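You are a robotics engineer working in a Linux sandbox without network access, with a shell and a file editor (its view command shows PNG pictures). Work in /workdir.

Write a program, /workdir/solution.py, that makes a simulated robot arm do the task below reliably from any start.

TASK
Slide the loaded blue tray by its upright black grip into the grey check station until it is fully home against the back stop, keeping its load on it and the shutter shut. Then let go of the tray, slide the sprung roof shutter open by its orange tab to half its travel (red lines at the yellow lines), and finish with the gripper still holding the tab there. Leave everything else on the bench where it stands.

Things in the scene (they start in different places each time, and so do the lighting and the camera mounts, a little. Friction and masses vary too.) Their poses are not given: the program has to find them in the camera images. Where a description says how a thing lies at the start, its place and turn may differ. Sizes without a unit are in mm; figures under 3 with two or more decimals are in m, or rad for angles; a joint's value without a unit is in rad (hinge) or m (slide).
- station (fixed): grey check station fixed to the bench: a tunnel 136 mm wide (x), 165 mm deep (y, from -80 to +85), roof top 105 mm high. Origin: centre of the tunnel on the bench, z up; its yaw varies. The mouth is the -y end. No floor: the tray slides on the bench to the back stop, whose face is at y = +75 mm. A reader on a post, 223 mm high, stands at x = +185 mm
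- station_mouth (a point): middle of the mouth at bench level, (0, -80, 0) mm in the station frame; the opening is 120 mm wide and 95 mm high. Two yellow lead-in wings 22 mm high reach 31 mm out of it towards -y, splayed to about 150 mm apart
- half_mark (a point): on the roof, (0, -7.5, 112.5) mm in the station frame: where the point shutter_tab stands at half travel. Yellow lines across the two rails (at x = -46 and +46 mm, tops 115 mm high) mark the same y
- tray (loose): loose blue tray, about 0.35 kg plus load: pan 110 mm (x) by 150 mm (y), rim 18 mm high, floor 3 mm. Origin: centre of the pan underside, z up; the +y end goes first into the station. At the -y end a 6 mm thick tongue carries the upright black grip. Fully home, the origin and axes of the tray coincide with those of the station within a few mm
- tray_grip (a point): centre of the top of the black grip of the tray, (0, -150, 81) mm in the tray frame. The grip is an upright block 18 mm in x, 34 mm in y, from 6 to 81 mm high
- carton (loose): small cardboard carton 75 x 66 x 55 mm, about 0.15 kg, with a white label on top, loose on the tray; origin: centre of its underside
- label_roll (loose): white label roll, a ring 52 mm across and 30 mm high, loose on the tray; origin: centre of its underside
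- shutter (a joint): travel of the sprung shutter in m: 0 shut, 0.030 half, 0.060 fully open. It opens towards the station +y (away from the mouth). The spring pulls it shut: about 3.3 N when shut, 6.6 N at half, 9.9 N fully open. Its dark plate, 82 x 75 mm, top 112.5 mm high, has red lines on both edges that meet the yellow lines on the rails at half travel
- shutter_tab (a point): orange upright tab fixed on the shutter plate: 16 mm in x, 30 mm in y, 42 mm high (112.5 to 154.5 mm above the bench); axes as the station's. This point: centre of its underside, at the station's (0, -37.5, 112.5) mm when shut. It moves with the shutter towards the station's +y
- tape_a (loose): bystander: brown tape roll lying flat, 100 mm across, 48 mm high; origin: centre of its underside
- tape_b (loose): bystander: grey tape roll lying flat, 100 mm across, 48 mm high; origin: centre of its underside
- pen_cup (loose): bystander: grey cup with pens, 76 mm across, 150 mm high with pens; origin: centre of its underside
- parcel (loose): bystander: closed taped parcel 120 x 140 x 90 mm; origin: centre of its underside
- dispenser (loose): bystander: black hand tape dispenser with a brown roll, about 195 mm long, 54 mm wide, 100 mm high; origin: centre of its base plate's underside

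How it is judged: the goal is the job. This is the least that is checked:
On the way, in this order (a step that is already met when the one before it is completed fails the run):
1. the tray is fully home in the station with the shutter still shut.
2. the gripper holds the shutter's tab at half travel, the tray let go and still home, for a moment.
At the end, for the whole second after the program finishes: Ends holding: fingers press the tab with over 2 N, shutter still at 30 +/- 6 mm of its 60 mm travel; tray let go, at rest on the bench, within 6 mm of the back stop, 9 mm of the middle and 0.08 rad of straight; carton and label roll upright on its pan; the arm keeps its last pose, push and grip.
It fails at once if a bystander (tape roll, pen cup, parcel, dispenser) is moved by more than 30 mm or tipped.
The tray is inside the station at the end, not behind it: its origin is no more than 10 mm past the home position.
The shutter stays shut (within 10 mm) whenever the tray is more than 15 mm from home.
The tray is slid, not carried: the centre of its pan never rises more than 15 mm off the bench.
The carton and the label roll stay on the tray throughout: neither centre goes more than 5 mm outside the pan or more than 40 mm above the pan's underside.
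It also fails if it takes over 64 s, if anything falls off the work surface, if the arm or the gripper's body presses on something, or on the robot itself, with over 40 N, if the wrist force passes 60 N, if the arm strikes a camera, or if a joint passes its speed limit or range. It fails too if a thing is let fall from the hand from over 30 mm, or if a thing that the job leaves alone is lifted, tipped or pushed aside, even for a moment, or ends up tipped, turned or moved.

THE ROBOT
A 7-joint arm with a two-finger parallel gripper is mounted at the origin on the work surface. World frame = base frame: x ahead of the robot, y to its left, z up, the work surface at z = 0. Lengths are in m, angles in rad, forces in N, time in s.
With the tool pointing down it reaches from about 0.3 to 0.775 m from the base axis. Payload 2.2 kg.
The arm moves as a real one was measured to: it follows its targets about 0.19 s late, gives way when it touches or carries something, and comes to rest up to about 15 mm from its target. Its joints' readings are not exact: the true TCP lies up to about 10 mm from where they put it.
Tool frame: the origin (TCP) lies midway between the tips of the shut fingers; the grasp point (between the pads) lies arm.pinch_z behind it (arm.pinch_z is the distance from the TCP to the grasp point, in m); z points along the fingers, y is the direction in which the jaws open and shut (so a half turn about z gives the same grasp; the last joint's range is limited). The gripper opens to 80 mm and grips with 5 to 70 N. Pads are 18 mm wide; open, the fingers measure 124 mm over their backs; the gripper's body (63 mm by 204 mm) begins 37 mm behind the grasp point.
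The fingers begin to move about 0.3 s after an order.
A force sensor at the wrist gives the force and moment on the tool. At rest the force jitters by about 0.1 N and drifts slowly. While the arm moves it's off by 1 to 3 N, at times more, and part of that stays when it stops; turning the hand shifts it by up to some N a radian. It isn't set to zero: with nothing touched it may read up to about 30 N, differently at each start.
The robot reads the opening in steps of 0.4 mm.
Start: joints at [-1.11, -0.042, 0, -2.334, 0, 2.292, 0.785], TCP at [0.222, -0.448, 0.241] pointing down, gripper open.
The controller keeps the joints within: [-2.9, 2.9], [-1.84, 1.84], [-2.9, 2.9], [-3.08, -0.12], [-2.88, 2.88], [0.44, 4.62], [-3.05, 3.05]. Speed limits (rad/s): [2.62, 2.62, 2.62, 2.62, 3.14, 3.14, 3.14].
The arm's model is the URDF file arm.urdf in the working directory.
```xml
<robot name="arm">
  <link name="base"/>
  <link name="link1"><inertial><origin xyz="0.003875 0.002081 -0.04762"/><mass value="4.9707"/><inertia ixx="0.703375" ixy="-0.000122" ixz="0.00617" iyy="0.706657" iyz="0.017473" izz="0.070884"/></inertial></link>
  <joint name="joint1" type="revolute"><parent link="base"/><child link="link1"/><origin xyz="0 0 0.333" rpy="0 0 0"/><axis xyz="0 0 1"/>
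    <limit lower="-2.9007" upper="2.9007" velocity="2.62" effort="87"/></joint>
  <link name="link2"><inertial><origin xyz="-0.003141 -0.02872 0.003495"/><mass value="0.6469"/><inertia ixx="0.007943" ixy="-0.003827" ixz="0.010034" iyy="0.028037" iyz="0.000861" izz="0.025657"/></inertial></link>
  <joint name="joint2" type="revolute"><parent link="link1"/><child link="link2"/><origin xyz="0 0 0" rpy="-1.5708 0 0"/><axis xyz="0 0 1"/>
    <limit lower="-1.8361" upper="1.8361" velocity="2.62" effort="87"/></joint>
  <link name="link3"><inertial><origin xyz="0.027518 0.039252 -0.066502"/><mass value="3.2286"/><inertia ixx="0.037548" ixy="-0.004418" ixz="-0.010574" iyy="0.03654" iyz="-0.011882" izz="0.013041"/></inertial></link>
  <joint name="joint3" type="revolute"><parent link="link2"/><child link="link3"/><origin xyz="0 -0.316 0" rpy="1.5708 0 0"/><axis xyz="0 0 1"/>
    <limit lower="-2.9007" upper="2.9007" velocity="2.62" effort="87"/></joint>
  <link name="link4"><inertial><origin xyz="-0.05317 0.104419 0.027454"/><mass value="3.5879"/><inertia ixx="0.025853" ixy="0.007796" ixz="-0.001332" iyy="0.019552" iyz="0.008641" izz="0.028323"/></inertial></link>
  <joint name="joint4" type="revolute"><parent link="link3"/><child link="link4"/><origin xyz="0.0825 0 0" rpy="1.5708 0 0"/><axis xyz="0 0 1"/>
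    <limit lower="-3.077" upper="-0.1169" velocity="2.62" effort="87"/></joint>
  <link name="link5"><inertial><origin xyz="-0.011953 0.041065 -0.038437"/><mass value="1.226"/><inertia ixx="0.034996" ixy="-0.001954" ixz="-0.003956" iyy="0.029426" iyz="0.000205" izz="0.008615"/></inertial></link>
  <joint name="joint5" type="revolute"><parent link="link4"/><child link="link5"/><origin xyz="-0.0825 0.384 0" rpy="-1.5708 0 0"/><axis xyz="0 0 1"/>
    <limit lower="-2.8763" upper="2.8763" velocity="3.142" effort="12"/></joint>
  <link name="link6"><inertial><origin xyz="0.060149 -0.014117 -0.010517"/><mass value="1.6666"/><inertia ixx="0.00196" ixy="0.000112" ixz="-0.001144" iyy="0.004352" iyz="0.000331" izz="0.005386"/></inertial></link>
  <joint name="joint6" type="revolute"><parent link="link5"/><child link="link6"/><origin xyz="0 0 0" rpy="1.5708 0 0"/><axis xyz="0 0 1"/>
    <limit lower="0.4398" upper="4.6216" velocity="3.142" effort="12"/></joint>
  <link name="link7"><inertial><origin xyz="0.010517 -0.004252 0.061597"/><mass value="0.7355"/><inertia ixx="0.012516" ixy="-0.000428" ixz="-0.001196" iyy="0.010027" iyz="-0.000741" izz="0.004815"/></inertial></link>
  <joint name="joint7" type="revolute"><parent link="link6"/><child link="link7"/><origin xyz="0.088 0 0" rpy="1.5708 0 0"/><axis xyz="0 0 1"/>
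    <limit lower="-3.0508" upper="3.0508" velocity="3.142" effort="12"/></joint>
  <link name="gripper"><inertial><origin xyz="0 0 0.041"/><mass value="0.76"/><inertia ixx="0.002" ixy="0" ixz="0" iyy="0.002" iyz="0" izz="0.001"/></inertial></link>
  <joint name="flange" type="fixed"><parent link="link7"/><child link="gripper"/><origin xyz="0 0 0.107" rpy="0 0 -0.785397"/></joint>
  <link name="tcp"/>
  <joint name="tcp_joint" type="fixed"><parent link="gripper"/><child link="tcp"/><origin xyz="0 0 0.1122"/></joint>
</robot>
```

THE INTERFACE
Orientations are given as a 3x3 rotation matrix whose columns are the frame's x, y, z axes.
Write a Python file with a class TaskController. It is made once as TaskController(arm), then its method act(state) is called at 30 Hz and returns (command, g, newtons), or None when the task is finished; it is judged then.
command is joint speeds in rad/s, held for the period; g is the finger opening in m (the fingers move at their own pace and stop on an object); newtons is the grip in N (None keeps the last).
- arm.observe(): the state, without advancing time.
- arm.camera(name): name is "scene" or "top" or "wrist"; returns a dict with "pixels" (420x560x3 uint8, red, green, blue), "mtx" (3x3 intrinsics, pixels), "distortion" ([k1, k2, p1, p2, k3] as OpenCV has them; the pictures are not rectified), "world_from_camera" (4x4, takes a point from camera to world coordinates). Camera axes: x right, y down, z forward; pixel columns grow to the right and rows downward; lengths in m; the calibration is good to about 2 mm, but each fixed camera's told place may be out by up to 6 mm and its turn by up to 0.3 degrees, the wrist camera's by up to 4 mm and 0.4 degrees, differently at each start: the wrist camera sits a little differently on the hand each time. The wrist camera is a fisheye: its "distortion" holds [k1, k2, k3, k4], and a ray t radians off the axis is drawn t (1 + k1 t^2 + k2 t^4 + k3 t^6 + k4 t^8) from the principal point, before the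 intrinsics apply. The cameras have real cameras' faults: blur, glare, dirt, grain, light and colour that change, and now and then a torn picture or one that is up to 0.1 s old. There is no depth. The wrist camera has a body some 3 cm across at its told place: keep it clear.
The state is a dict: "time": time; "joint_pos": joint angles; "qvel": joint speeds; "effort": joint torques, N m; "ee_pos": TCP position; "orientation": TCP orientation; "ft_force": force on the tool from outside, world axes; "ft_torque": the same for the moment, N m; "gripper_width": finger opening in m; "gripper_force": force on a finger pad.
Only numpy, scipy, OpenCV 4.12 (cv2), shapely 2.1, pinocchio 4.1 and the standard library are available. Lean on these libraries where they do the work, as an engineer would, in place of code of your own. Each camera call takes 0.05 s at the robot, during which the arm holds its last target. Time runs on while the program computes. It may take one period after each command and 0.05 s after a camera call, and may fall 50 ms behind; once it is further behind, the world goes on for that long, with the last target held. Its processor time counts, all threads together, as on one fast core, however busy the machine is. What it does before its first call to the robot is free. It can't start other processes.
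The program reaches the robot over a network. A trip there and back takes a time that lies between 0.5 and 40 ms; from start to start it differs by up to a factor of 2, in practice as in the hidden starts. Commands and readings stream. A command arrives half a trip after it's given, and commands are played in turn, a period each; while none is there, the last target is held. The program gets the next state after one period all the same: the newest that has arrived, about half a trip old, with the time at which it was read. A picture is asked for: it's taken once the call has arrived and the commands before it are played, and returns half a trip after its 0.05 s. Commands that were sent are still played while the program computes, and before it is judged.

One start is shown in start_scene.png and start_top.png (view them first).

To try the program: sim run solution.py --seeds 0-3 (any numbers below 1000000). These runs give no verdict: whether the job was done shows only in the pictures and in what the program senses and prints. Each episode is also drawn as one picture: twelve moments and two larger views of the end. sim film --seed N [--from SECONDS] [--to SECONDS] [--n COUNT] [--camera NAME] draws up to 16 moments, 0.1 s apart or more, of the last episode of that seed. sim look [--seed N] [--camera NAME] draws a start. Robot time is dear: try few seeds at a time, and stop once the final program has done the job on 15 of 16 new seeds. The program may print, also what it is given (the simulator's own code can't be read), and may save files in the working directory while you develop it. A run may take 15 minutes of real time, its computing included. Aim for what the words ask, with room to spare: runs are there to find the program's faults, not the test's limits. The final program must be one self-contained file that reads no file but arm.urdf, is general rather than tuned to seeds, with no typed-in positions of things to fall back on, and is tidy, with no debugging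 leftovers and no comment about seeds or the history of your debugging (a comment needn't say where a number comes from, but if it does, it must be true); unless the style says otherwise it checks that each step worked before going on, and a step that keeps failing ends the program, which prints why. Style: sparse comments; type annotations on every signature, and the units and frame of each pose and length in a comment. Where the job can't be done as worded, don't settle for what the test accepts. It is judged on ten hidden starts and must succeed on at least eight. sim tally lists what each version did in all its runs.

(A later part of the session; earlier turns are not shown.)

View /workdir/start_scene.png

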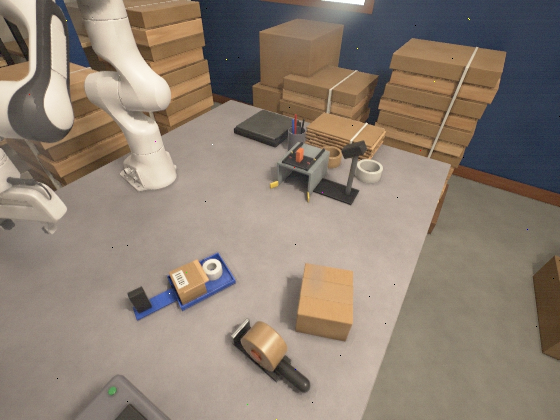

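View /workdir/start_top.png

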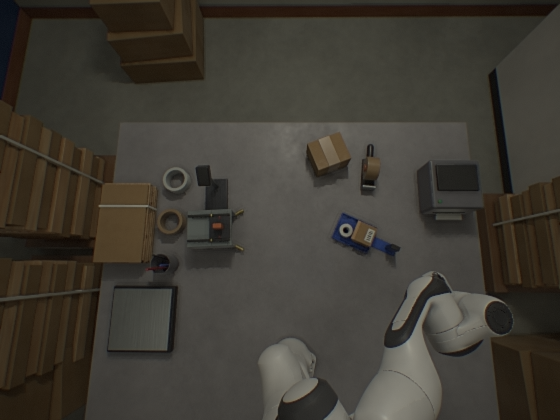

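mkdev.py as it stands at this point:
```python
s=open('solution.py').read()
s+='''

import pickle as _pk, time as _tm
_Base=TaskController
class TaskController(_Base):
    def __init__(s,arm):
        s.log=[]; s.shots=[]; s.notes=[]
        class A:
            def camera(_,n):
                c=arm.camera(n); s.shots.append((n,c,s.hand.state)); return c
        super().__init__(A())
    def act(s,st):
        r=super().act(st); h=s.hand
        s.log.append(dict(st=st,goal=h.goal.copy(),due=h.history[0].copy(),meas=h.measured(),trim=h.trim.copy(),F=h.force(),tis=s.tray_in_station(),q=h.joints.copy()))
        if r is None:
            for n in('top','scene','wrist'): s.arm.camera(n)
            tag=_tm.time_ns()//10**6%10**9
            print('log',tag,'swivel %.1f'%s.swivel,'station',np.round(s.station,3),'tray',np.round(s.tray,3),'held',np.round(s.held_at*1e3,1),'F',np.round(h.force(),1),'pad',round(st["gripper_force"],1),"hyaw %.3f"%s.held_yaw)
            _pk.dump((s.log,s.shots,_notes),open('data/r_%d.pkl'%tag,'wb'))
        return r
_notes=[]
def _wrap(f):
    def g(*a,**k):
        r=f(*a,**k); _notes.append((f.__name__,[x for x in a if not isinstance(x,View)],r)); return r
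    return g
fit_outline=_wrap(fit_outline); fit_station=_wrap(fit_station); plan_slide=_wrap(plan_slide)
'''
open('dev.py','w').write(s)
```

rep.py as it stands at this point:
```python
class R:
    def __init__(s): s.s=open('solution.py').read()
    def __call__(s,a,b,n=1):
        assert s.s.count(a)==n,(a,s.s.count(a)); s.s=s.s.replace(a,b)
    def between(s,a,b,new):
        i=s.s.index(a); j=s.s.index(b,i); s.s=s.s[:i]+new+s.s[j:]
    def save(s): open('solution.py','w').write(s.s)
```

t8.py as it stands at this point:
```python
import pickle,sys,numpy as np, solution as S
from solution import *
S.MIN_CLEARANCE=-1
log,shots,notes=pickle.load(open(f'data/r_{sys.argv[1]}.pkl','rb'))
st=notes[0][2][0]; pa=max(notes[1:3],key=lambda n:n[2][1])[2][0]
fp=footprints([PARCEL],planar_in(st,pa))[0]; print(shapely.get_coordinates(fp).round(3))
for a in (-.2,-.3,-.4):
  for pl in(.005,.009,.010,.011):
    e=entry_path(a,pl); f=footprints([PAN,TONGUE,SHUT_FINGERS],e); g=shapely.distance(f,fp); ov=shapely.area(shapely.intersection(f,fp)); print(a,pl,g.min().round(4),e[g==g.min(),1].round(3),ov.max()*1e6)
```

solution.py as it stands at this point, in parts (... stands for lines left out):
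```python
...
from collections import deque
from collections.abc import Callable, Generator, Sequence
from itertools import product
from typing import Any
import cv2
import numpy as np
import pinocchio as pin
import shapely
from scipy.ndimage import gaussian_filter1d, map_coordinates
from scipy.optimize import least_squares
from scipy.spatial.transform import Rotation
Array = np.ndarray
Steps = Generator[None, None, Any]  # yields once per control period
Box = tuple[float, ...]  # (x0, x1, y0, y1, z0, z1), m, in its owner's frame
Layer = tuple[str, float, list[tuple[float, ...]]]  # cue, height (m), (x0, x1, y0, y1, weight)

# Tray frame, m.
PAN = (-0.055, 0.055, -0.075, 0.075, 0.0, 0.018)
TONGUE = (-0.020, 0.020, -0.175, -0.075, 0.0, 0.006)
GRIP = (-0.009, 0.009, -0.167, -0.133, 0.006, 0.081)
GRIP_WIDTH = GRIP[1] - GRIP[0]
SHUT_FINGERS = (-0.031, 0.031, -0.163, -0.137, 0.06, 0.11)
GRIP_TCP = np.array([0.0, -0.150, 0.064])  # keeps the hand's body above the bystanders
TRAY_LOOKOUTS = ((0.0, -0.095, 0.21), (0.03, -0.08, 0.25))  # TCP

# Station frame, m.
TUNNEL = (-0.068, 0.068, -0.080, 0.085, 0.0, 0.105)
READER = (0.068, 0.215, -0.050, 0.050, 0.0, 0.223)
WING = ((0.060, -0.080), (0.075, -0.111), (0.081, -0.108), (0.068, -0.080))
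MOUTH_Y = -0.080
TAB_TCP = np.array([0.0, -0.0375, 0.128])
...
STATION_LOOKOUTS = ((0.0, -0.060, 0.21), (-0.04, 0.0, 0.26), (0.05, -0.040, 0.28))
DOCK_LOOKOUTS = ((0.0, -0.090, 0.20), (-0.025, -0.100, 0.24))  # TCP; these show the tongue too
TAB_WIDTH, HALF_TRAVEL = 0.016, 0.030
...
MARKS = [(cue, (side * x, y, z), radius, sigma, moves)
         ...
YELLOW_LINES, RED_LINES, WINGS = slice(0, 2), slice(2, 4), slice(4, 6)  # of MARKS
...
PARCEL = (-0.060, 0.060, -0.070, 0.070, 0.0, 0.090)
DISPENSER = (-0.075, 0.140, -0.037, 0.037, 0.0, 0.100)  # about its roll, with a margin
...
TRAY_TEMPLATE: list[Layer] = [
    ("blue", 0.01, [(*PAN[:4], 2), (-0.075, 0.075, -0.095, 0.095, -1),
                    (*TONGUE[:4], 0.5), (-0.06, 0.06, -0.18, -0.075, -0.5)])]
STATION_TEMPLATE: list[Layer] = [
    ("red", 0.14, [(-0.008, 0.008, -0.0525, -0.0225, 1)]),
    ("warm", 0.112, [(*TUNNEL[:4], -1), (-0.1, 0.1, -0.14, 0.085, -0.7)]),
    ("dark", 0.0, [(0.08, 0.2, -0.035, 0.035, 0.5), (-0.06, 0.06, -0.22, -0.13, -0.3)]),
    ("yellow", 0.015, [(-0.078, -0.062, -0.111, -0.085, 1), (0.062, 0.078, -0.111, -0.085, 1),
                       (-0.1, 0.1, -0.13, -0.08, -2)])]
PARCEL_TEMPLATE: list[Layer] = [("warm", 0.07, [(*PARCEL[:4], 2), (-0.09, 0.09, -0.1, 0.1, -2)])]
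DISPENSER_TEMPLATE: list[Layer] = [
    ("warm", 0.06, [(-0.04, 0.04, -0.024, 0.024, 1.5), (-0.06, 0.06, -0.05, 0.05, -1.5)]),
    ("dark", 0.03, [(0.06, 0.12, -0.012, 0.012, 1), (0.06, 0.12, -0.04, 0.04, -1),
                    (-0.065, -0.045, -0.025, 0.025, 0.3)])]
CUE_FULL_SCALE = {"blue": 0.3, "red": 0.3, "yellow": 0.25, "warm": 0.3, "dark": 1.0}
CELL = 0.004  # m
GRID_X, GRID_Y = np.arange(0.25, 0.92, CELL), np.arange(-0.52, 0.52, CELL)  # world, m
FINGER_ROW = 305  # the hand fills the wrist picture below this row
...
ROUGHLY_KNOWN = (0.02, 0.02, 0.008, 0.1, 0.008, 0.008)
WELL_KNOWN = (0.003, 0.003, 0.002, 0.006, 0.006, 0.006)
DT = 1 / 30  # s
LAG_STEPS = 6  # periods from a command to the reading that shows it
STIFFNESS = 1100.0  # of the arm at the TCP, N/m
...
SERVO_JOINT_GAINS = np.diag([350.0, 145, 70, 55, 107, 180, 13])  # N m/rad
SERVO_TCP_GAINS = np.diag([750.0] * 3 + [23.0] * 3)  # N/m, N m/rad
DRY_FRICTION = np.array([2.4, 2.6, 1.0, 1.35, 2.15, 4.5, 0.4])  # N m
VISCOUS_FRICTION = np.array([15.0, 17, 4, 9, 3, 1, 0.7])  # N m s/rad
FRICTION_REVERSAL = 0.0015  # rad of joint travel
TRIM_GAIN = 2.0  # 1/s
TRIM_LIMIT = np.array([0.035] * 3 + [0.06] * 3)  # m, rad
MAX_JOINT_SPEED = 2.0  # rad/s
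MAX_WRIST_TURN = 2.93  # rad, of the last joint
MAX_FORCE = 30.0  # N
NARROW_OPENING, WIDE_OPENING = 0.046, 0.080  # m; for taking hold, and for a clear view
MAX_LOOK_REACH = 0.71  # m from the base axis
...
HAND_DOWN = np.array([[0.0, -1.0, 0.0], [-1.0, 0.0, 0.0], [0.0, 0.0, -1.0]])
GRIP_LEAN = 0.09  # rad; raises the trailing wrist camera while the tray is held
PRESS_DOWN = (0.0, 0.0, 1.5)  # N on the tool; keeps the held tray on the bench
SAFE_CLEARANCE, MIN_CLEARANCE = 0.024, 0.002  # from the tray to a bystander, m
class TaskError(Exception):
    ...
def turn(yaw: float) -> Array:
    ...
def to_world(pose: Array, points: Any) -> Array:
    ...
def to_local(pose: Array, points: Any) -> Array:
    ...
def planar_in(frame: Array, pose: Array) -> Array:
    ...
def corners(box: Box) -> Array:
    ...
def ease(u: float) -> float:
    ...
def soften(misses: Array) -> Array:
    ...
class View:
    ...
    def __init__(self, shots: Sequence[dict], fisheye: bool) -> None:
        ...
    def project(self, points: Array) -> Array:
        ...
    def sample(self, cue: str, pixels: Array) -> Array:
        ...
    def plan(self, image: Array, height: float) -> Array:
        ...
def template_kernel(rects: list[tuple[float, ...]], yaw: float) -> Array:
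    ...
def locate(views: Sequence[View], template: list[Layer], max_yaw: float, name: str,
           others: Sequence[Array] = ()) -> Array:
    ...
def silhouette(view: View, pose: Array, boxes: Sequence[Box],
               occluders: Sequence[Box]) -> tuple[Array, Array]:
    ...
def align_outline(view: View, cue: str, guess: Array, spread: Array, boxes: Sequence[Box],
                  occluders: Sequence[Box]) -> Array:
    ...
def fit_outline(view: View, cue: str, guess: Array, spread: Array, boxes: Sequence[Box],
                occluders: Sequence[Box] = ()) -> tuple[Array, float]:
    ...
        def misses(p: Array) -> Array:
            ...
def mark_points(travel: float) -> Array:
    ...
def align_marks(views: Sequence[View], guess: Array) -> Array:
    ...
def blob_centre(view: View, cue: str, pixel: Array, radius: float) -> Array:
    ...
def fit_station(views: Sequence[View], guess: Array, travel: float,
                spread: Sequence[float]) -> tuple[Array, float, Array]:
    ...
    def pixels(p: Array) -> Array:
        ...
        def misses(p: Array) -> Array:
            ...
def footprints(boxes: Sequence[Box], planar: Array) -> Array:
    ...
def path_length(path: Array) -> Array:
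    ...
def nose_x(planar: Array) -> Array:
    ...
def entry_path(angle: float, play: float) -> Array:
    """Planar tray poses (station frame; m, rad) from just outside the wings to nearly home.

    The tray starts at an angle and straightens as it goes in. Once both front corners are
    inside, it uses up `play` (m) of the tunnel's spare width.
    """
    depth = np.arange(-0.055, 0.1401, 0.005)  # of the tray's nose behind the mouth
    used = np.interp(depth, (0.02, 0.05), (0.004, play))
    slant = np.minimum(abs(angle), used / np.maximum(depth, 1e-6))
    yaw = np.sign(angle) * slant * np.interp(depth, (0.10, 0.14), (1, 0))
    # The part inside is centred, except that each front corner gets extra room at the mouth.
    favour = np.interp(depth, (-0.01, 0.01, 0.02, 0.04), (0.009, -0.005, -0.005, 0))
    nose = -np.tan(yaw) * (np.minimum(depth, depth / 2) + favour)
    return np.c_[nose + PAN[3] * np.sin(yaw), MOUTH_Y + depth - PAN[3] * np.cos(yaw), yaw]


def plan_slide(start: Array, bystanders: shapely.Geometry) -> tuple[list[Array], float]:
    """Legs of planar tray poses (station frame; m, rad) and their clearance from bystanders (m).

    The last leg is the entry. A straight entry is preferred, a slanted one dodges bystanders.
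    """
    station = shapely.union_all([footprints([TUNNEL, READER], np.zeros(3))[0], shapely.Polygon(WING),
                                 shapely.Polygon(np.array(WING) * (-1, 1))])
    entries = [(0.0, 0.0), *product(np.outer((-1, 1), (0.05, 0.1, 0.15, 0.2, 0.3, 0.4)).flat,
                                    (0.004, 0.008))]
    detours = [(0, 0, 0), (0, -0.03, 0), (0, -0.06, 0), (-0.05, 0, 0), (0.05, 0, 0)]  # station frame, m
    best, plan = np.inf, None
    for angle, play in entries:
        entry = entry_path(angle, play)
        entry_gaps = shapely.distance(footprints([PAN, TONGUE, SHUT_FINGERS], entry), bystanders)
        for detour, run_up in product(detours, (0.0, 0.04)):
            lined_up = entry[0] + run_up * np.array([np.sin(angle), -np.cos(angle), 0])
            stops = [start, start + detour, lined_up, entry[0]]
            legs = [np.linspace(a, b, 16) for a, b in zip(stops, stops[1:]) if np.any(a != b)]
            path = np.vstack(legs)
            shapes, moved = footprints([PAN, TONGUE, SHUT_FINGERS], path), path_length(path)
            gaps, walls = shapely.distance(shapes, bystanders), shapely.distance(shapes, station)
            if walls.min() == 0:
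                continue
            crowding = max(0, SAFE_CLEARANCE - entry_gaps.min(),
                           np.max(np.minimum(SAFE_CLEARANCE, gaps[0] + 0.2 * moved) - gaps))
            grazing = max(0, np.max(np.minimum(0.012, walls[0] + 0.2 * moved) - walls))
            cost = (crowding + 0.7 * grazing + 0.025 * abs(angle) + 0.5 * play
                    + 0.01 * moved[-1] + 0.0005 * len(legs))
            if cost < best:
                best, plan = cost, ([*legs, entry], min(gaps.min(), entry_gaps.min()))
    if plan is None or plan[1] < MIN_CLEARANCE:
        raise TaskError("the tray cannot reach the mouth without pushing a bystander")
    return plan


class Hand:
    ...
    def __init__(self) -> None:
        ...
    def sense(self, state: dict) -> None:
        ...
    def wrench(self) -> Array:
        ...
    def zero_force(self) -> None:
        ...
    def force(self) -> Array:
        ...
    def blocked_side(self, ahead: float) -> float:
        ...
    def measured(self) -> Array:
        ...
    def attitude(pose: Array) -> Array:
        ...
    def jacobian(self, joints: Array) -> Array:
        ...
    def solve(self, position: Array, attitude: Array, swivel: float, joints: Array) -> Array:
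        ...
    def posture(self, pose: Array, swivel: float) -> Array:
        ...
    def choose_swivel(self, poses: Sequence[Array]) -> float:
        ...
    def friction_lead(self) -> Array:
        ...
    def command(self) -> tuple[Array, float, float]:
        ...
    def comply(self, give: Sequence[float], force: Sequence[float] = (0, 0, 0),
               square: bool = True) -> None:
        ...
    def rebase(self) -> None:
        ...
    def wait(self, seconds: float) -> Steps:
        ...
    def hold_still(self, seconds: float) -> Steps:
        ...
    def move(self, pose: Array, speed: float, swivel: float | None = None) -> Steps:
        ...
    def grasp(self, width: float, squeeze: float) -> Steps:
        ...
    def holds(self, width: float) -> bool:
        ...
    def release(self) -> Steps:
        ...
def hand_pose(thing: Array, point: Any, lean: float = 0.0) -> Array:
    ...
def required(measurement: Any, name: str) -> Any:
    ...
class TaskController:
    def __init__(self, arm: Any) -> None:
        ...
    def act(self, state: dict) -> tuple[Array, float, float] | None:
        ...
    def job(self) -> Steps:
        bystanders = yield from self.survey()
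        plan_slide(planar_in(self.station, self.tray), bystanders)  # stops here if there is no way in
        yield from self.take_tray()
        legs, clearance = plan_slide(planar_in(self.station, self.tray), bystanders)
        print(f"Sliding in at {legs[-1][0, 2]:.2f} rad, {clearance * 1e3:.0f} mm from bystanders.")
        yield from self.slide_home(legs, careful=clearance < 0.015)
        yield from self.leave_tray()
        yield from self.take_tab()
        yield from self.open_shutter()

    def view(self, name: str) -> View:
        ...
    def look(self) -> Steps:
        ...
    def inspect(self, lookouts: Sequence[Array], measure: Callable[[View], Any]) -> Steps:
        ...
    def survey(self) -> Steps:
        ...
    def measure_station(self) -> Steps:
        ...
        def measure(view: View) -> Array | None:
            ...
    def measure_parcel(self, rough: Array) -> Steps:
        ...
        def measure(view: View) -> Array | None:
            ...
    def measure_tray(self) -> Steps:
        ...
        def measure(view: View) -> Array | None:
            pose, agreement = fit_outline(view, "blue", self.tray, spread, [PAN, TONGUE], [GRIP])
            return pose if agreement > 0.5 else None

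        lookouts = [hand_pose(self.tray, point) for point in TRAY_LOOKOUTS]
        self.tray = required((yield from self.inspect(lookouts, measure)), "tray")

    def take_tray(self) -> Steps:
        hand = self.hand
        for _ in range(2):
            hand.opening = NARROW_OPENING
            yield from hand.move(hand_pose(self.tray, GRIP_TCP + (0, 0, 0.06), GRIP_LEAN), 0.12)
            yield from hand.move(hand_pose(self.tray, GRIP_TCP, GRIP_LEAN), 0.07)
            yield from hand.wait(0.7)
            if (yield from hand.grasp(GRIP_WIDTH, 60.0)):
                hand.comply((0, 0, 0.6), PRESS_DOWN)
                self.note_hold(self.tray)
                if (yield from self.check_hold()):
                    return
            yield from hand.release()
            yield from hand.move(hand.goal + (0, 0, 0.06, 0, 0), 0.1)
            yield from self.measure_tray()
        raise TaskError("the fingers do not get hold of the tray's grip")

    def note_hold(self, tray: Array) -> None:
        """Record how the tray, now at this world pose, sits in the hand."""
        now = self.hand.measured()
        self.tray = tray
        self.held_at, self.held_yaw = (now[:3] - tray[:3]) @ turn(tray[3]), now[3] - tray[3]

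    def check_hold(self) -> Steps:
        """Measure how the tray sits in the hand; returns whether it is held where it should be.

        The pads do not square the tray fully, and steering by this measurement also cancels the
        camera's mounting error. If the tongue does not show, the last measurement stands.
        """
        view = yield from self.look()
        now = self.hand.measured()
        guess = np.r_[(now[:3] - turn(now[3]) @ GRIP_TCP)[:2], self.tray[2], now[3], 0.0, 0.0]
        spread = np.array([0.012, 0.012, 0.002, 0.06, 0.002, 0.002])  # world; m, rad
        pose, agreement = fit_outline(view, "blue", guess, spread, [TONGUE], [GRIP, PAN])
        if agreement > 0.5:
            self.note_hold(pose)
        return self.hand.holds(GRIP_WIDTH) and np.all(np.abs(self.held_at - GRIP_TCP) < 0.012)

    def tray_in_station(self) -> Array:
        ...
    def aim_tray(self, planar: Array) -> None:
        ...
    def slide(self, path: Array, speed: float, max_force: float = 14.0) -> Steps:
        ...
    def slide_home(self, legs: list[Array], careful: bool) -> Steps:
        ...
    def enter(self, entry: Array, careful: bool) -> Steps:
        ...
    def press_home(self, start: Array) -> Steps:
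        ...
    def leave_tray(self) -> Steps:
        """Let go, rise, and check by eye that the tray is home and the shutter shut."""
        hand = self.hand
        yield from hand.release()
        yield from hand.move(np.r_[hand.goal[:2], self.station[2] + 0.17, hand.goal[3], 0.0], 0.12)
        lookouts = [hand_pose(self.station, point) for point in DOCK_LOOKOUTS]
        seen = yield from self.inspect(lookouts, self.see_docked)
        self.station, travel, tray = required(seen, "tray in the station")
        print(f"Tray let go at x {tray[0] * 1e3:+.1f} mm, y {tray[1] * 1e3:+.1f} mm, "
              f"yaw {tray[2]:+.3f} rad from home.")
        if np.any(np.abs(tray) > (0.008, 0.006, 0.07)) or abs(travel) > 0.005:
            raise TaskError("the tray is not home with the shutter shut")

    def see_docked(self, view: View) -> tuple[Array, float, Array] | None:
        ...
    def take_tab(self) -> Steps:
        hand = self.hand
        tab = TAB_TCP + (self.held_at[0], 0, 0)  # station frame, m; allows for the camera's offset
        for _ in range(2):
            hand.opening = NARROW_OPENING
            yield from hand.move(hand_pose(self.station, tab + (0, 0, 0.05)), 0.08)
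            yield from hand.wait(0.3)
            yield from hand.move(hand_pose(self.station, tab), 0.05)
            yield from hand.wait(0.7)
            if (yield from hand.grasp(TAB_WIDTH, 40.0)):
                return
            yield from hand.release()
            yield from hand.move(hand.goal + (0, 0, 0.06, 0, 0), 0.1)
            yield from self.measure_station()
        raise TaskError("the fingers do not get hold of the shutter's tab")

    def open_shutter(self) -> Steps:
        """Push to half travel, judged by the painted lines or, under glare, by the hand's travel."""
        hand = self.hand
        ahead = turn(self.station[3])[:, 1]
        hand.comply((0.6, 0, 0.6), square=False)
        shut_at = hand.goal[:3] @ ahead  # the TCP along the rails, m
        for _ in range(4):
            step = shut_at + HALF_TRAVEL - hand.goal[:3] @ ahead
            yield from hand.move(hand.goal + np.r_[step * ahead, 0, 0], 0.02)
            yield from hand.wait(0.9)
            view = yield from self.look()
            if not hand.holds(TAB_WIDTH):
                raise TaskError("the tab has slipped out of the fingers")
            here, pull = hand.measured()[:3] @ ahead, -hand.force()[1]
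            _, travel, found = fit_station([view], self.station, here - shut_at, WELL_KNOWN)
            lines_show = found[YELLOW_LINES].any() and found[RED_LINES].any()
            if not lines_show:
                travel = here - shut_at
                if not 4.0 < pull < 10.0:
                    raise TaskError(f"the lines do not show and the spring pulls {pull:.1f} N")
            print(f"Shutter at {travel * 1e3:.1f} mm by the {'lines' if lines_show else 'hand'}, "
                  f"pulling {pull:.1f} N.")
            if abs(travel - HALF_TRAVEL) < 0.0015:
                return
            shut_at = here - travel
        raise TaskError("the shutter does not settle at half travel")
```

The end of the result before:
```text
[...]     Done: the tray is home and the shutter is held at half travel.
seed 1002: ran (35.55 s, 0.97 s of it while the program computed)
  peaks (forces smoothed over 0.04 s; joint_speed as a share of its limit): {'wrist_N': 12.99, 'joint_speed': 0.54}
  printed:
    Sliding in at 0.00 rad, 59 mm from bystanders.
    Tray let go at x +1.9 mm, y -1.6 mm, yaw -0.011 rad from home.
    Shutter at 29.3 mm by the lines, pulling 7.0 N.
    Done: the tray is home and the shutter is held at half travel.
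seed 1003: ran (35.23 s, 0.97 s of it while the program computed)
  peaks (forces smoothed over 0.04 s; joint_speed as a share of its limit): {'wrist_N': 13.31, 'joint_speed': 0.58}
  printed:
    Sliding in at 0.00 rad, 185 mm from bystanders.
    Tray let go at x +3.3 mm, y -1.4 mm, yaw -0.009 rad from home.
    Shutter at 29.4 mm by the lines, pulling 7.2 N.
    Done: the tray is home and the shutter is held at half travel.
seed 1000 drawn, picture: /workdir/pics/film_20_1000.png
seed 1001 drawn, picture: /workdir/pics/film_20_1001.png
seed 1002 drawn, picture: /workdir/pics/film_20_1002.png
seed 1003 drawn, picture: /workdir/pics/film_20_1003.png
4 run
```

```bash
cd /workdir; python3 mkdev.py; python3 - <<'E'
s=open('dev.py').read()
s=s.replace('''            if (yield from hand.grasp(GRIP_WIDTH, 60.0)):''','''            v = yield from self.look(); now=hand.measured()
            g=np.r_[(now[:3] - turn(now[3]) @ GRIP_TCP)[:2], self.tray[2], now[3], 0.0, 0.0]
            print('hi',self.tray.round(4),'pre',fit_outline(v,'blue',g,np.array([0.012, 0.012, 0.002, 0.06, 0.002, 0.002]),[TONGUE],[GRIP,PAN])[0].round(4),'hand',now.round(4))
            if (yield from hand.grasp(GRIP_WIDTH, 60.0)):''')
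s=s.replace('''            self.note_hold(pose)
''','''            self.note_hold(pose); print('held',pose.round(4),self.held_at.round(4),round(self.held_yaw,4))
''')
s=s.replace('''        yield from hand.release()
        yield from hand.move(np.r_''','''        yield from self.check_hold(); print('tis',self.tray_in_station().round(4))
        yield from hand.release()
        yield from hand.move(np.r_''')
open('fault.py','w').write(s)
E
sim run fault.py --seeds 1001 & sim run fault.py --seeds 1003 & wait
```

```text
seed 1003: ran (37.03 s, 0.97 s of it while the program computed)
  peaks (forces smoothed over 0.04 s; joint_speed as a share of its limit): {'wrist_N': 12.86, 'joint_speed': 0.58}
  printed:
    hi [ 4.328e-01 -4.640e-02  9.200e-03  2.310e-01 -1.000e-04  5.000e-04] pre [ 0.4284 -0.0466  0.0062  0.2445  0.      0.0005] hand [ 0.4686 -0.1922  0.072   0.2312  0.0947]
    held [ 4.313e-01 -4.580e-02  6.700e-03  2.568e-01  0.000e+00  4.000e-04] [-0.0011 -0.1512  0.0654] -0.0244
    Sliding in at 0.00 rad, 185 mm from bystanders.
    held [4.197e-01 1.290e-02 5.000e-03 1.123e-01 0.000e+00 3.000e-04] [-0.0013 -0.1516  0.0663] -0.0195
    held [0.3946 0.2176 0.0049 0.1109 0.     0.    ] [-0.0013 -0.152   0.0661] -0.0224
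    tis [-0.     -0.0003 -0.0069]
    Tray let go at x +2.9 mm, y -1.3 mm, yaw -0.008 rad from home.
    Shutter at 29.4 mm by the lines, pulling 7.3 N.
    Done: the tray is home and the shutter is held at half travel.
    log 224148620 swivel -0.5 station [ 0.394  0.218  0.002  0.119 -0.005 -0.002] tray [0.395 0.218 0.005 0.111 0.    0.   ] held [  -1.3 -152.    66.1] F [ 0.1 -7.3 -0.3] pad 39.8 hyaw -0.022
seed 1003 drawn, picture: /workdir/pics/film_22_1003.png
1 run
seed 1001: ran (44.53 s, 1.01 s of it while the program computed)
  peaks (forces smoothed over 0.04 s; joint_speed as a share of its limit): {'wrist_N': 13.94, 'joint_speed': 0.51}
  printed:
    hi [ 4.326e-01 -2.127e-01  9.400e-03 -8.880e-02  1.000e-04  9.000e-04] pre [ 4.311e-01 -2.126e-01  9.000e-03 -8.970e-02 -0.000e+00  1.000e-04] hand [ 0.4207 -0.3628  0.0725 -0.0884  0.0942]
    held [ 4.309e-01 -2.127e-01  9.000e-03 -7.480e-02  0.000e+00  1.000e-04] [ 0.001  -0.1506  0.0636] -0.0135
    Sliding in at 0.00 rad, 103 mm from bystanders.
    held [ 5.672e-01 -4.800e-03  1.040e-02  2.344e-01  0.000e+00 -2.000e-04] [ 0.0006 -0.1503  0.0631] -0.0127
    The tray caught on the station; backing off.
    held [ 5.592e-01 -6.300e-03  1.090e-02  2.390e-01  0.000e+00 -1.000e-04] [ 0.0008 -0.1502  0.0625] -0.0139
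    held [ 5.129e-01  1.960e-01  1.130e-02  2.456e-01  0.000e+00 -1.000e-04] [ 0.0006 -0.1501  0.0621] -0.0246
    tis [-0.0059 -0.0025  0.0114]
    Tray let go at x -1.9 mm, y -2.0 mm, yaw +0.000 rad from home.
    Shutter at 29.4 mm by the lines, pulling 7.1 N.
    Done: the tray is home and the shutter is held at half travel.
    log 224153735 swivel -0.5 station [ 0.518  0.199  0.004  0.235 -0.004 -0.003] tray [ 0.513  0.196  0.011  0.246  0.    -0.   ] held [   0.6 -150.1   62.1] F [ 0.2 -7.1 -0.8] pad 39.8 hyaw -0.025
seed 1001 drawn, picture: /workdir/pics/film_21_1001.png
1 run
```

```bash
cd /workdir; python3 - <<'E'
from rep import R
rep=R()
rep('''        yield from self.take_tray()
''','''        shift = yield from self.take_tray()
        self.station[:3] = to_world(self.station, (shift, 0, 0))
''')
rep('''    def take_tray(self) -> Steps:
        hand = self.hand
''','''    def take_tray(self) -> Steps:
        """Grip the tray; returns how far (m, along its x) things seem to shift as the hand comes down.

        The joints' reading errors differ between the lookouts and the height of the grip.
        """
        hand = self.hand
''')
rep('''            yield from hand.wait(0.7)
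            if (yield from hand.grasp(GRIP_WIDTH, 60.0)):
''','''            yield from hand.wait(0.4)
            near = self.see_tongue((yield from self.look()))
            shift = 0.0
            if near is not None:
                shift = np.clip(to_local(self.tray, to_world(near, (0, GRIP_TCP[1], 0)))[0], -0.004, 0.004)
                self.tray = near
            if (yield from hand.grasp(GRIP_WIDTH, 60.0)):
''')
rep('''                if (yield from self.check_hold()):
                    return
''','''                if (yield from self.check_hold()):
                    return shift
''')
rep.between('''        view = yield from self.look()
        now = self.hand.measured()
        guess''','        return self.hand.holds(GRIP_WIDTH) and','''        pose = self.see_tongue((yield from self.look()))
        if pose is not None:
            self.note_hold(pose)
''')
rep('''    def note_hold(''','''    def see_tongue(self, view: View) -> Array | None:
        """The tray's world pose (m, rad) with the fingers about its grip, or None."""
        now = self.hand.measured()
        guess = np.r_[(now[:3] - turn(now[3]) @ GRIP_TCP)[:2], self.tray[2], now[3], 0.0, 0.0]
        spread = np.array([0.012, 0.012, 0.002, 0.06, 0.002, 0.002])  # world; m, rad
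        pose, agreement = fit_outline(view, "blue", guess, spread, [TONGUE], [GRIP, PAN])
        return pose if agreement > 0.5 else None

    def note_hold(''')
rep('''                shift = np.clip(to_local(self.tray, to_world(near, (0, GRIP_TCP[1], 0)))[0], -0.004, 0.004)
                self.tray = near
''','''                grip = to_local(self.tray, to_world(near, (0, GRIP_TCP[1], 0)))  # tray frame, m
                shift, self.tray = np.clip(grip[0], -0.004, 0.004), near
''')
rep.save()
E
sim run solution.py --seeds 2000-2003 | grep -v drawn
```

```text
seed 2000: ran (38.95 s, 0.97 s of it while the program computed)
  peaks (forces smoothed over 0.04 s; joint_speed as a share of its limit): {'wrist_N': 13.21, 'joint_speed': 0.48}
  printed:
    Sliding in at 0.00 rad, 76 mm from bystanders.
    Tray let go at x -0.1 mm, y -0.5 mm, yaw -0.001 rad from home.
    Shutter at 29.5 mm by the lines, pulling 7.0 N.
    Done: the tray is home and the shutter is held at half travel.
seed 2001: ran (9.19 s, 0.89 s of it while the program computed)
  peaks (forces smoothed over 0.04 s; joint_speed as a share of its limit): {'wrist_N': 2.26, 'joint_speed': 0.47}
  printed:
    Stopped: the tray cannot reach the mouth without pushing a bystander.
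seed 2002: ran (37.64 s, 0.9 s of it while the program computed)
  peaks (forces smoothed over 0.04 s; joint_speed as a share of its limit): {'wrist_N': 13.2, 'joint_speed': 0.55}
  printed:
    Sliding in at 0.00 rad, 43 mm from bystanders.
    Tray let go at x +0.1 mm, y -1.5 mm, yaw -0.007 rad from home.
    Shutter at 29.5 mm by the lines, pulling 7.1 N.
    Done: the tray is home and the shutter is held at half travel.
seed 2003: ran (41.23 s, 0.96 s of it while the program computed)
  peaks (forces smoothed over 0.04 s; joint_speed as a share of its limit): {'wrist_N': 10.04, 'joint_speed': 0.5}
  printed:
    Sliding in at -0.05 rad, 29 mm from bystanders.
    Tray let go at x +0.7 mm, y -1.9 mm, yaw -0.010 rad from home.
    Shutter at 29.2 mm by the lines, pulling 6.9 N.
    Done: the tray is home and the shutter is held at half travel.
4 run
```

```bash
cd /workdir; python3 mkdev.py; sim run dev.py --seeds 2001 | tee o.txt; n=$(grep -o 'log [0-9]*' o.txt | cut -d' ' -f2); python3 v7.py $n; python3 t8.py $n | head -5; cat > t14.py <<'E'
import pickle,sys
from solution import *
log,shots,notes=pickle.load(open(f'data/r_{sys.argv[1]}.pkl','rb'))
vs=[View([s[1] for s in shots[i:i+3]],False) for i in (0,3)]
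st=locate(vs,STATION_TEMPLATE,.8,'s');tr=locate(vs,TRAY_TEMPLATE,1.2,'t');pa=locate(vs[:1],PARCEL_TEMPLATE,np.pi/4,'p',[tr]);di=locate(vs[:1],DISPENSER_TEMPLATE,np.pi,'d',[tr,st,pa])
print(st,tr,pa,di,sep='\n')
im=cv2.resize(shots[0][1]['pixels'][110:290,190:430,::-1],None,fx=5,fy=5,interpolation=cv2.INTER_CUBIC); im=np.clip(im*(120/np.median(im)),0,255).astype(np.uint8)
for b,p in(([TUNNEL],st),([PAN,TONGUE],tr),([PARCEL],pa),([DISPENSER],di)):
    P=shapely.get_coordinates(footprints(b,p[[0,1,3]])[0]); cv2.polylines(im,[((vs[0].project(np.c_[P,np.zeros(len(P))])-(190,110)+.5)*5).astype(np.int32)],True,(0,255,0))
cv2.imwrite('m.png',im)
E
python3 t14.py $n
```

View /workdir/m.png

View /workdir/m2.png

```text
seed 2001: ran (9.39 s, 0.9 s of it while the program computed)
  peaks (forces smoothed over 0.04 s; joint_speed as a share of its limit): {'wrist_N': 2.26, 'joint_speed': 0.47}
  printed:
    Stopped: the tray cannot reach the mouth without pushing a bystander.
    log 224267324 swivel -0.5 station [ 0.606  0.159  0.007  0.293 -0.001 -0.003] tray [ 0.548 -0.246  0.012  0.483 -0.    -0.   ] held [   0. -150.   64.] F [ 0.5  0.1 -0.2] pad 0.0 hyaw 0.000
seed 2001 drawn, picture: /workdir/pics/film_27_2001.png
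1 run
fit_station (array([ 0.6061,  0.1594,  0.0069,  0.2933, -0.0006, -0.0034]), np.float64(-0.00019670081295451145), array([ True,  True,  True,  True,  True,  True]))
fit_outline (array([ 0.75  , -0.1558,  0.0079,  0.3444,  0.0053, -0.0015]), np.float64(1.0))
fit_outline (array([ 0.7451, -0.168 ,  0.0069,  1.922 , -0.0008,  0.0001]), np.float64(0.45454545454545453))
fit_outline (array([ 0.5485, -0.246 ,  0.0121,  0.4833, -0.0001, -0.0001]), np.float64(1.0))
[[ 0.11  -0.41 ]
 [ 0.103 -0.27 ]
 [-0.017 -0.277]
 [-0.01  -0.416]
 [ 0.11  -0.41 ]]
[0.598 0.164 0.    0.3   0.    0.   ]
[ 0.542 -0.232  0.     0.5    0.     0.   ]
[ 0.746      -0.148       0.          0.31460184  0.          0.        ]
[ 0.75       -0.304       0.          0.35840735  0.          0.        ]
```

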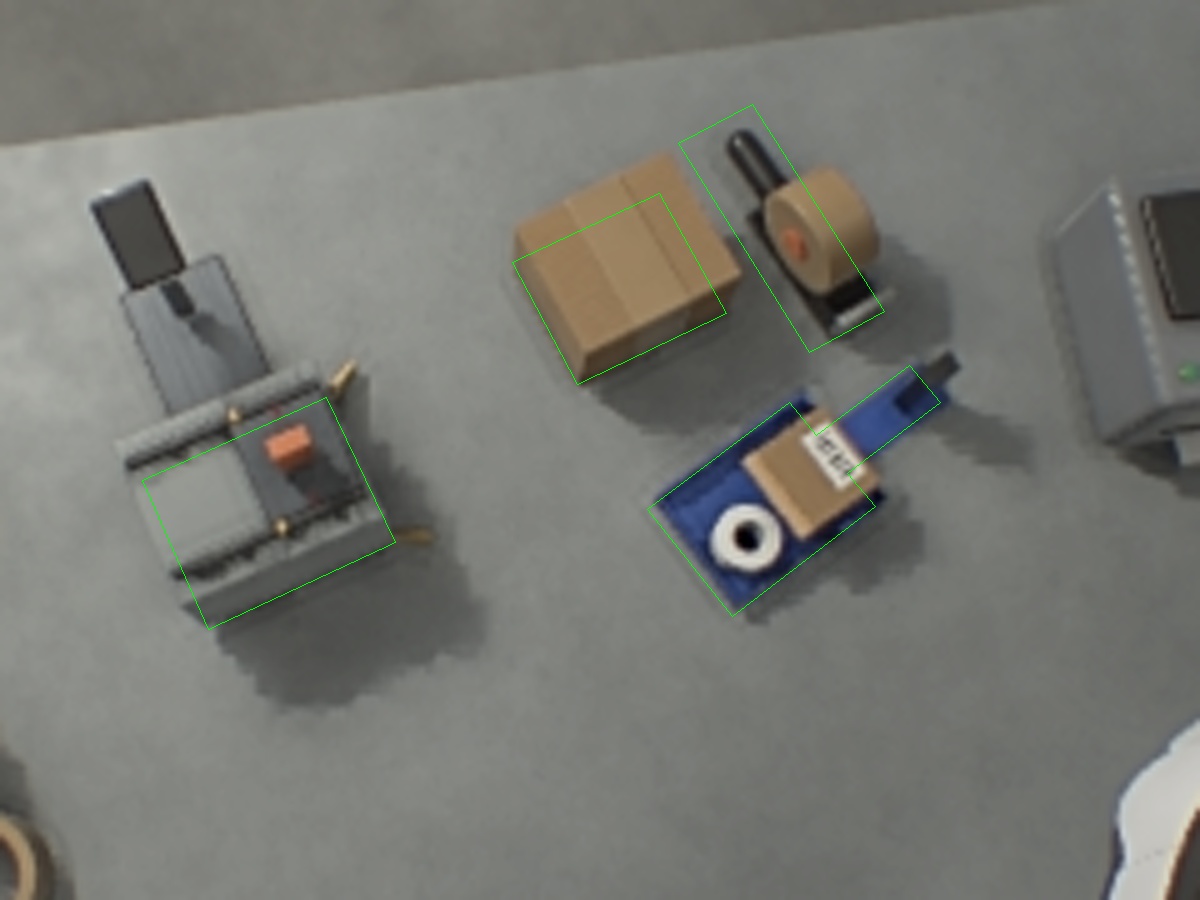

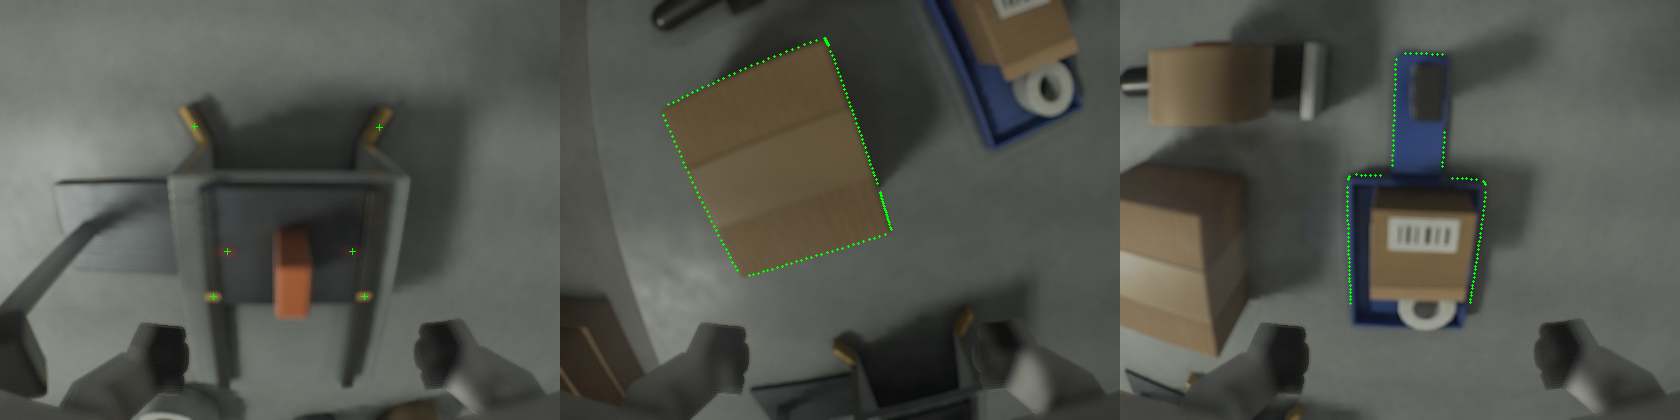

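```bash
cd /workdir; python3 - <<'E'
from rep import R
rep=R()
rep('used = np.interp(depth, (0.02, 0.05), (0.004, play))','used = np.interp(depth, (0.02, 0.04), (max(0.004, 0.6 * play), play))')
rep('(0.004, 0.008))]','(0.004, 0.007, 0.010))]')
rep('SHUT_FINGERS = (-0.031, 0.031, -0.163, -0.137, 0.06, 0.11)','SHUT_FINGERS = (-0.027, 0.027, -0.161, -0.139, 0.06, 0.09)  # up to the parcel\'s height')
rep.save()
E
python3 mkdev.py; sim run dev.py --seeds 2001 | tee o.txt; n=$(grep -o 'log [0-9]*' o.txt | cut -d' ' -f2); python3 v7.py $n >/dev/null
cat > t15.py <<'E'
import pickle,sys,glob
from solution import *
for f in sys.argv[1:]:
  log,shots,notes=pickle.load(open(f,'rb')); out=[]
  pa=max([n for n in notes if n[0]=='fit_outline' and n[1][3]==[PARCEL]],key=lambda n:n[2][1])[2][0]
  for name in('top','scene'):
    S=[s[1] for s in shots if s[0]==name]; sp=np.array([.02,.02,.0005,.06,.001,.001]); g=pa*[1,1,0,1,0,0]
    import solution; solution.FINGER_ROW=415
    (a,qa),(b,qb)=[fit_outline(View(x,False),'warm',g,sp,[PARCEL]) for x in(S[:1],S[-1:])]
    out.append(f'{name}: moved {((b-a)[:2]*1e3).round(1)} mm {(b-a)[3]:.3f} rad ({qa:.1f},{qb:.1f})')
  print(f,*out)
E
python3 t15.py data/r_$n.pkl data/r_223632323.pkl data/r_223986445.pkl data/r_223539637.pkl
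```

View /workdir/m.png

```text
seed 2001: ran (9.39 s, 0.9 s of it while the program computed)
  peaks (forces smoothed over 0.04 s; joint_speed as a share of its limit): {'wrist_N': 2.26, 'joint_speed': 0.47}
  printed:
    Stopped: the tray cannot reach the mouth without pushing a bystander.
    log 224298975 swivel -0.5 station [ 0.606  0.159  0.007  0.293 -0.001 -0.003] tray [ 0.548 -0.246  0.012  0.483 -0.    -0.   ] held [   0. -150.   64.] F [ 0.5  0.1 -0.2] pad 0.0 hyaw 0.000
seed 2001 drawn, picture: /workdir/pics/film_28_2001.png
1 run
data/r_224298975.pkl top: moved [0.7 1. ] mm 0.012 rad (0.8,0.8) scene: moved [-0.1 -0.1] mm -0.001 rad (1.0,1.0)
data/r_223632323.pkl top: moved [-0.7  0.5] mm -0.010 rad (1.0,1.0) scene: moved [-0.3 -0.4] mm 0.004 rad (1.0,1.0)
data/r_223986445.pkl top: moved [0.  0.1] mm 0.001 rad (1.0,1.0) scene: moved [-0.3  0. ] mm 0.003 rad (1.0,1.0)
data/r_223539637.pkl top: moved [ 1.  -0.1] mm 0.021 rad (1.0,0.9) scene: moved [-0. -0.] mm 0.000 rad (1.0,1.0)
```

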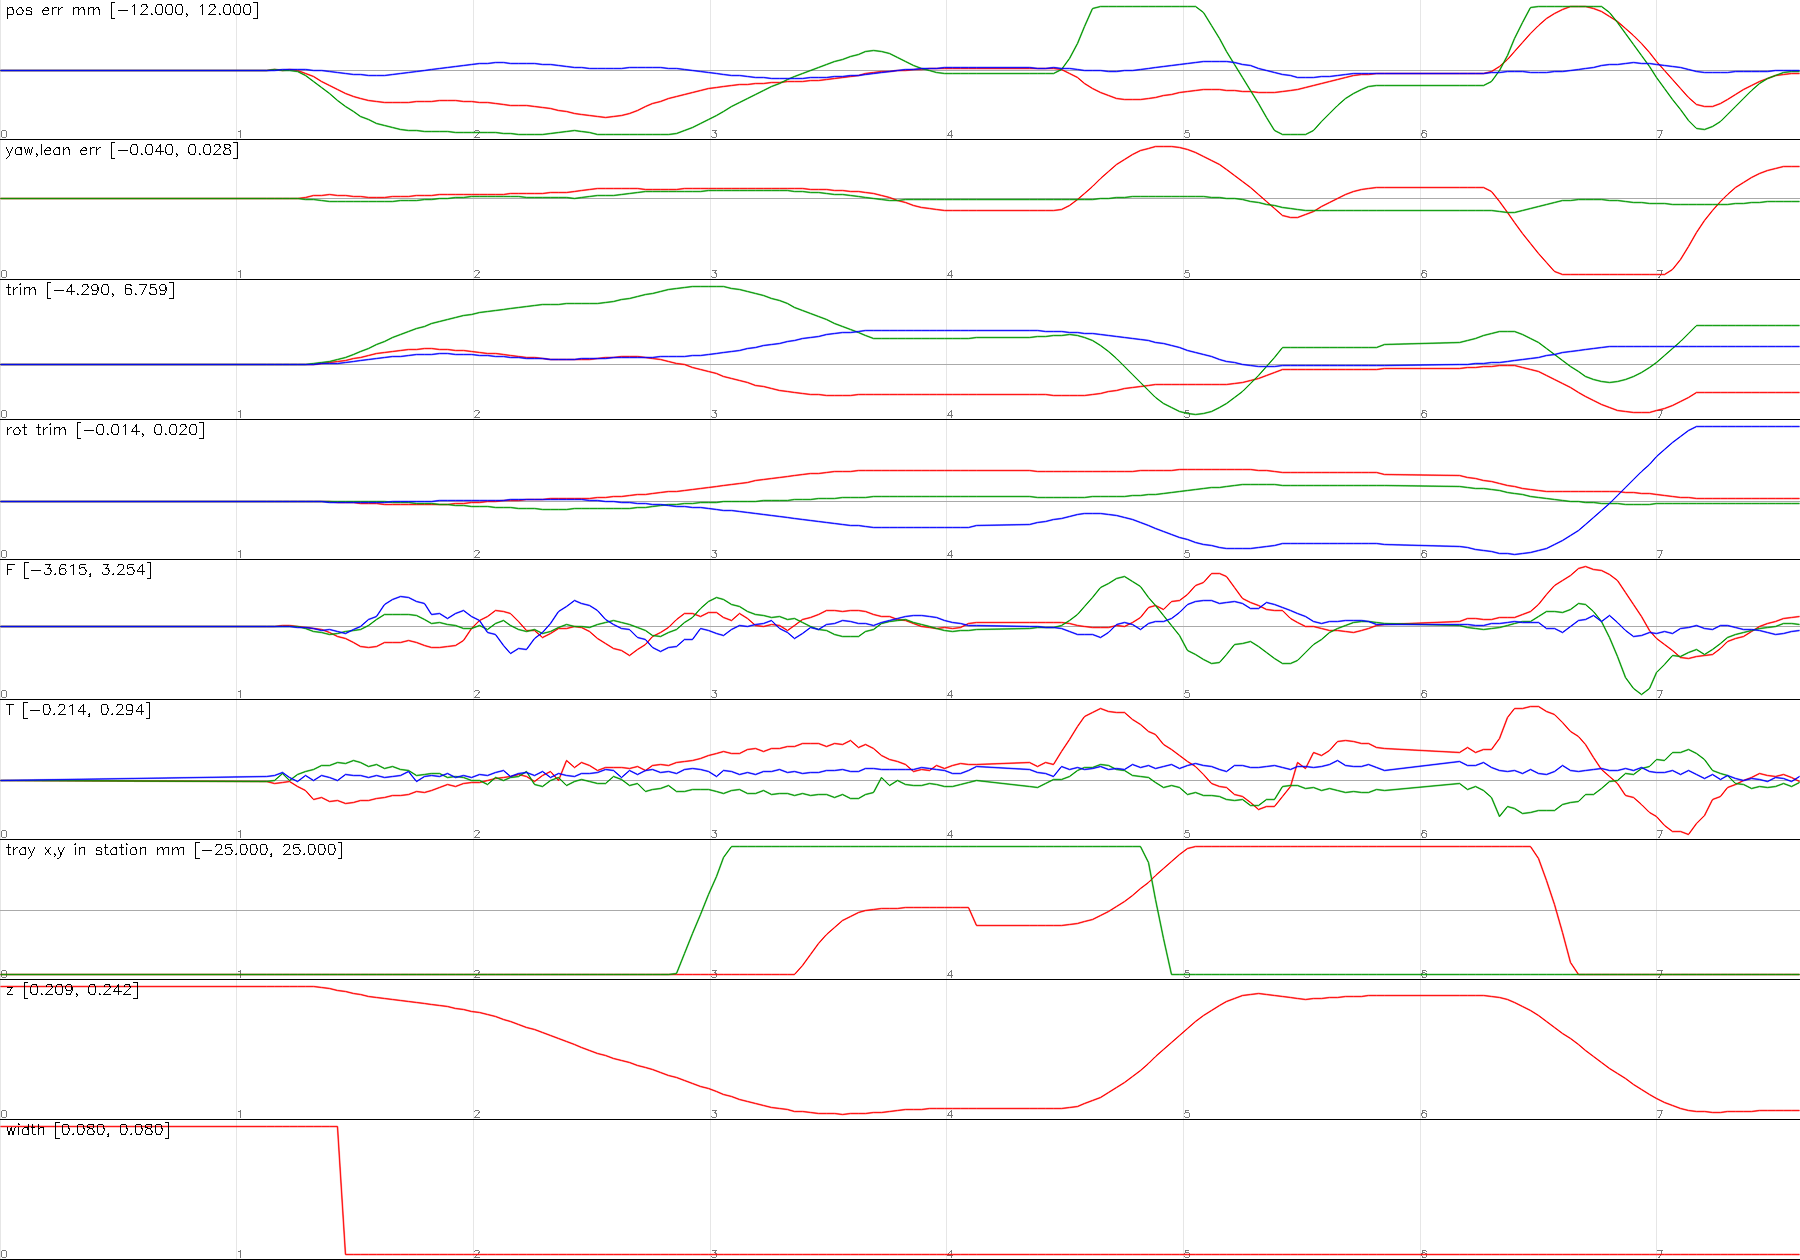

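```bash
cd /workdir; python3 - <<'E'
from rep import R
rep=R()
rep('''            if walls.min() == 0:
                continue
''','''            clearance = min(gaps.min(), entry_gaps.min())
            if walls.min() == 0 or clearance < MIN_CLEARANCE:
                continue
''')
rep('''            cost = (crowding + 0.7 * grazing''','''            cost = (crowding * (1 + crowding / 0.01) + 0.7 * grazing''')
rep('''0.7 * grazing + 0.025 * abs(angle) + 0.5 * play
                    + 0.01 * moved[-1]''','''0.7 * grazing + 0.025 * abs(angle)
                    + 0.8 * play + 0.01 * moved[-1]''')
rep('([*legs, entry], min(gaps.min(), entry_gaps.min()))','([*legs, entry], clearance)')
rep('if plan is None or plan[1] < MIN_CLEARANCE:','if plan is None:')
rep.save()
E
cat > t16.py <<'E'
import pickle,sys,glob,time
from solution import *
np.set_printoptions(precision=1,suppress=True,linewidth=190)
for f in sorted(glob.glob('data/r_*')):
  log,shots,notes=pickle.load(open(f,'rb'))
  pa=max([n for n in notes if n[0]=='fit_outline' and n[1][3]==[PARCEL]],key=lambda n:n[2][1])[2][0]; st=notes[0][2][0]
  tr=[n for n in notes if n[0]=='fit_outline' and len(n[1][3])==2][0][2][0]
  P=[n for n in notes if n[0]=='plan_slide']
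  ob=P[0][1][1] if P else footprints([PARCEL],planar_in(st,pa))[0]
  t=time.process_time()
  try: legs,c=plan_slide(planar_in(st,tr),ob); print(f,len(legs),legs[-1][0,2],(legs[-1][23,2]*60).round(1),round(c*1e3,1),round(time.process_time()-t,2))
  except TaskError as e: print(f,e)
print(shapely.distance(footprints([PAN,TONGUE,SHUT_FINGERS],entry_path(-.4,.01)),ob)*1e3)
E
python3 t16.py
```

```text
data/r_223343003.pkl 2 -0.05 -3.0 32.4 0.09
data/r_223344378.pkl 2 0.0 0.0 108.7 0.1
data/r_223539637.pkl 2 0.0 0.0 108.5 0.1
data/r_223553400.pkl the tray cannot reach the mouth without pushing a bystander
data/r_223622273.pkl 2 0.0 0.0 70.0 0.09
data/r_223622705.pkl 2 0.0 0.0 27.7 0.11
data/r_223623796.pkl 2 0.0 0.0 113.9 0.1
data/r_223632323.pkl 2 -0.3 -10.0 13.3 0.09
data/r_223765581.pkl 2 0.0 0.0 24.9 0.1
data/r_223778700.pkl 2 -0.4 -7.0 26.9 0.09
data/r_223986445.pkl 2 -0.4 -7.0 26.9 0.09
data/r_223991718.pkl 2 0.0 0.0 24.8 0.1
data/r_224148620.pkl 2 0.0 0.0 185.8 0.09
data/r_224153735.pkl 2 0.0 0.0 105.6 0.1
data/r_224267324.pkl 2 -0.4 -10.0 2.5 0.08
data/r_224298975.pkl 2 -0.4 -10.0 2.5 0.08
[ 2.5  2.5  2.5  2.5  2.7  6.9 11.8 16.7 21.6 26.5 31.4 36.4 41.4 41.6 40.7 19.4 15.6 13.1 11.4 10.2  6.5  7.4  4.1  6.6 11.2 15.9 20.6 25.4 30.2 35.1 40.  44.8 49.6 54.5 59.4 64.3 69.3
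 74.4 79.4 84.5]
```

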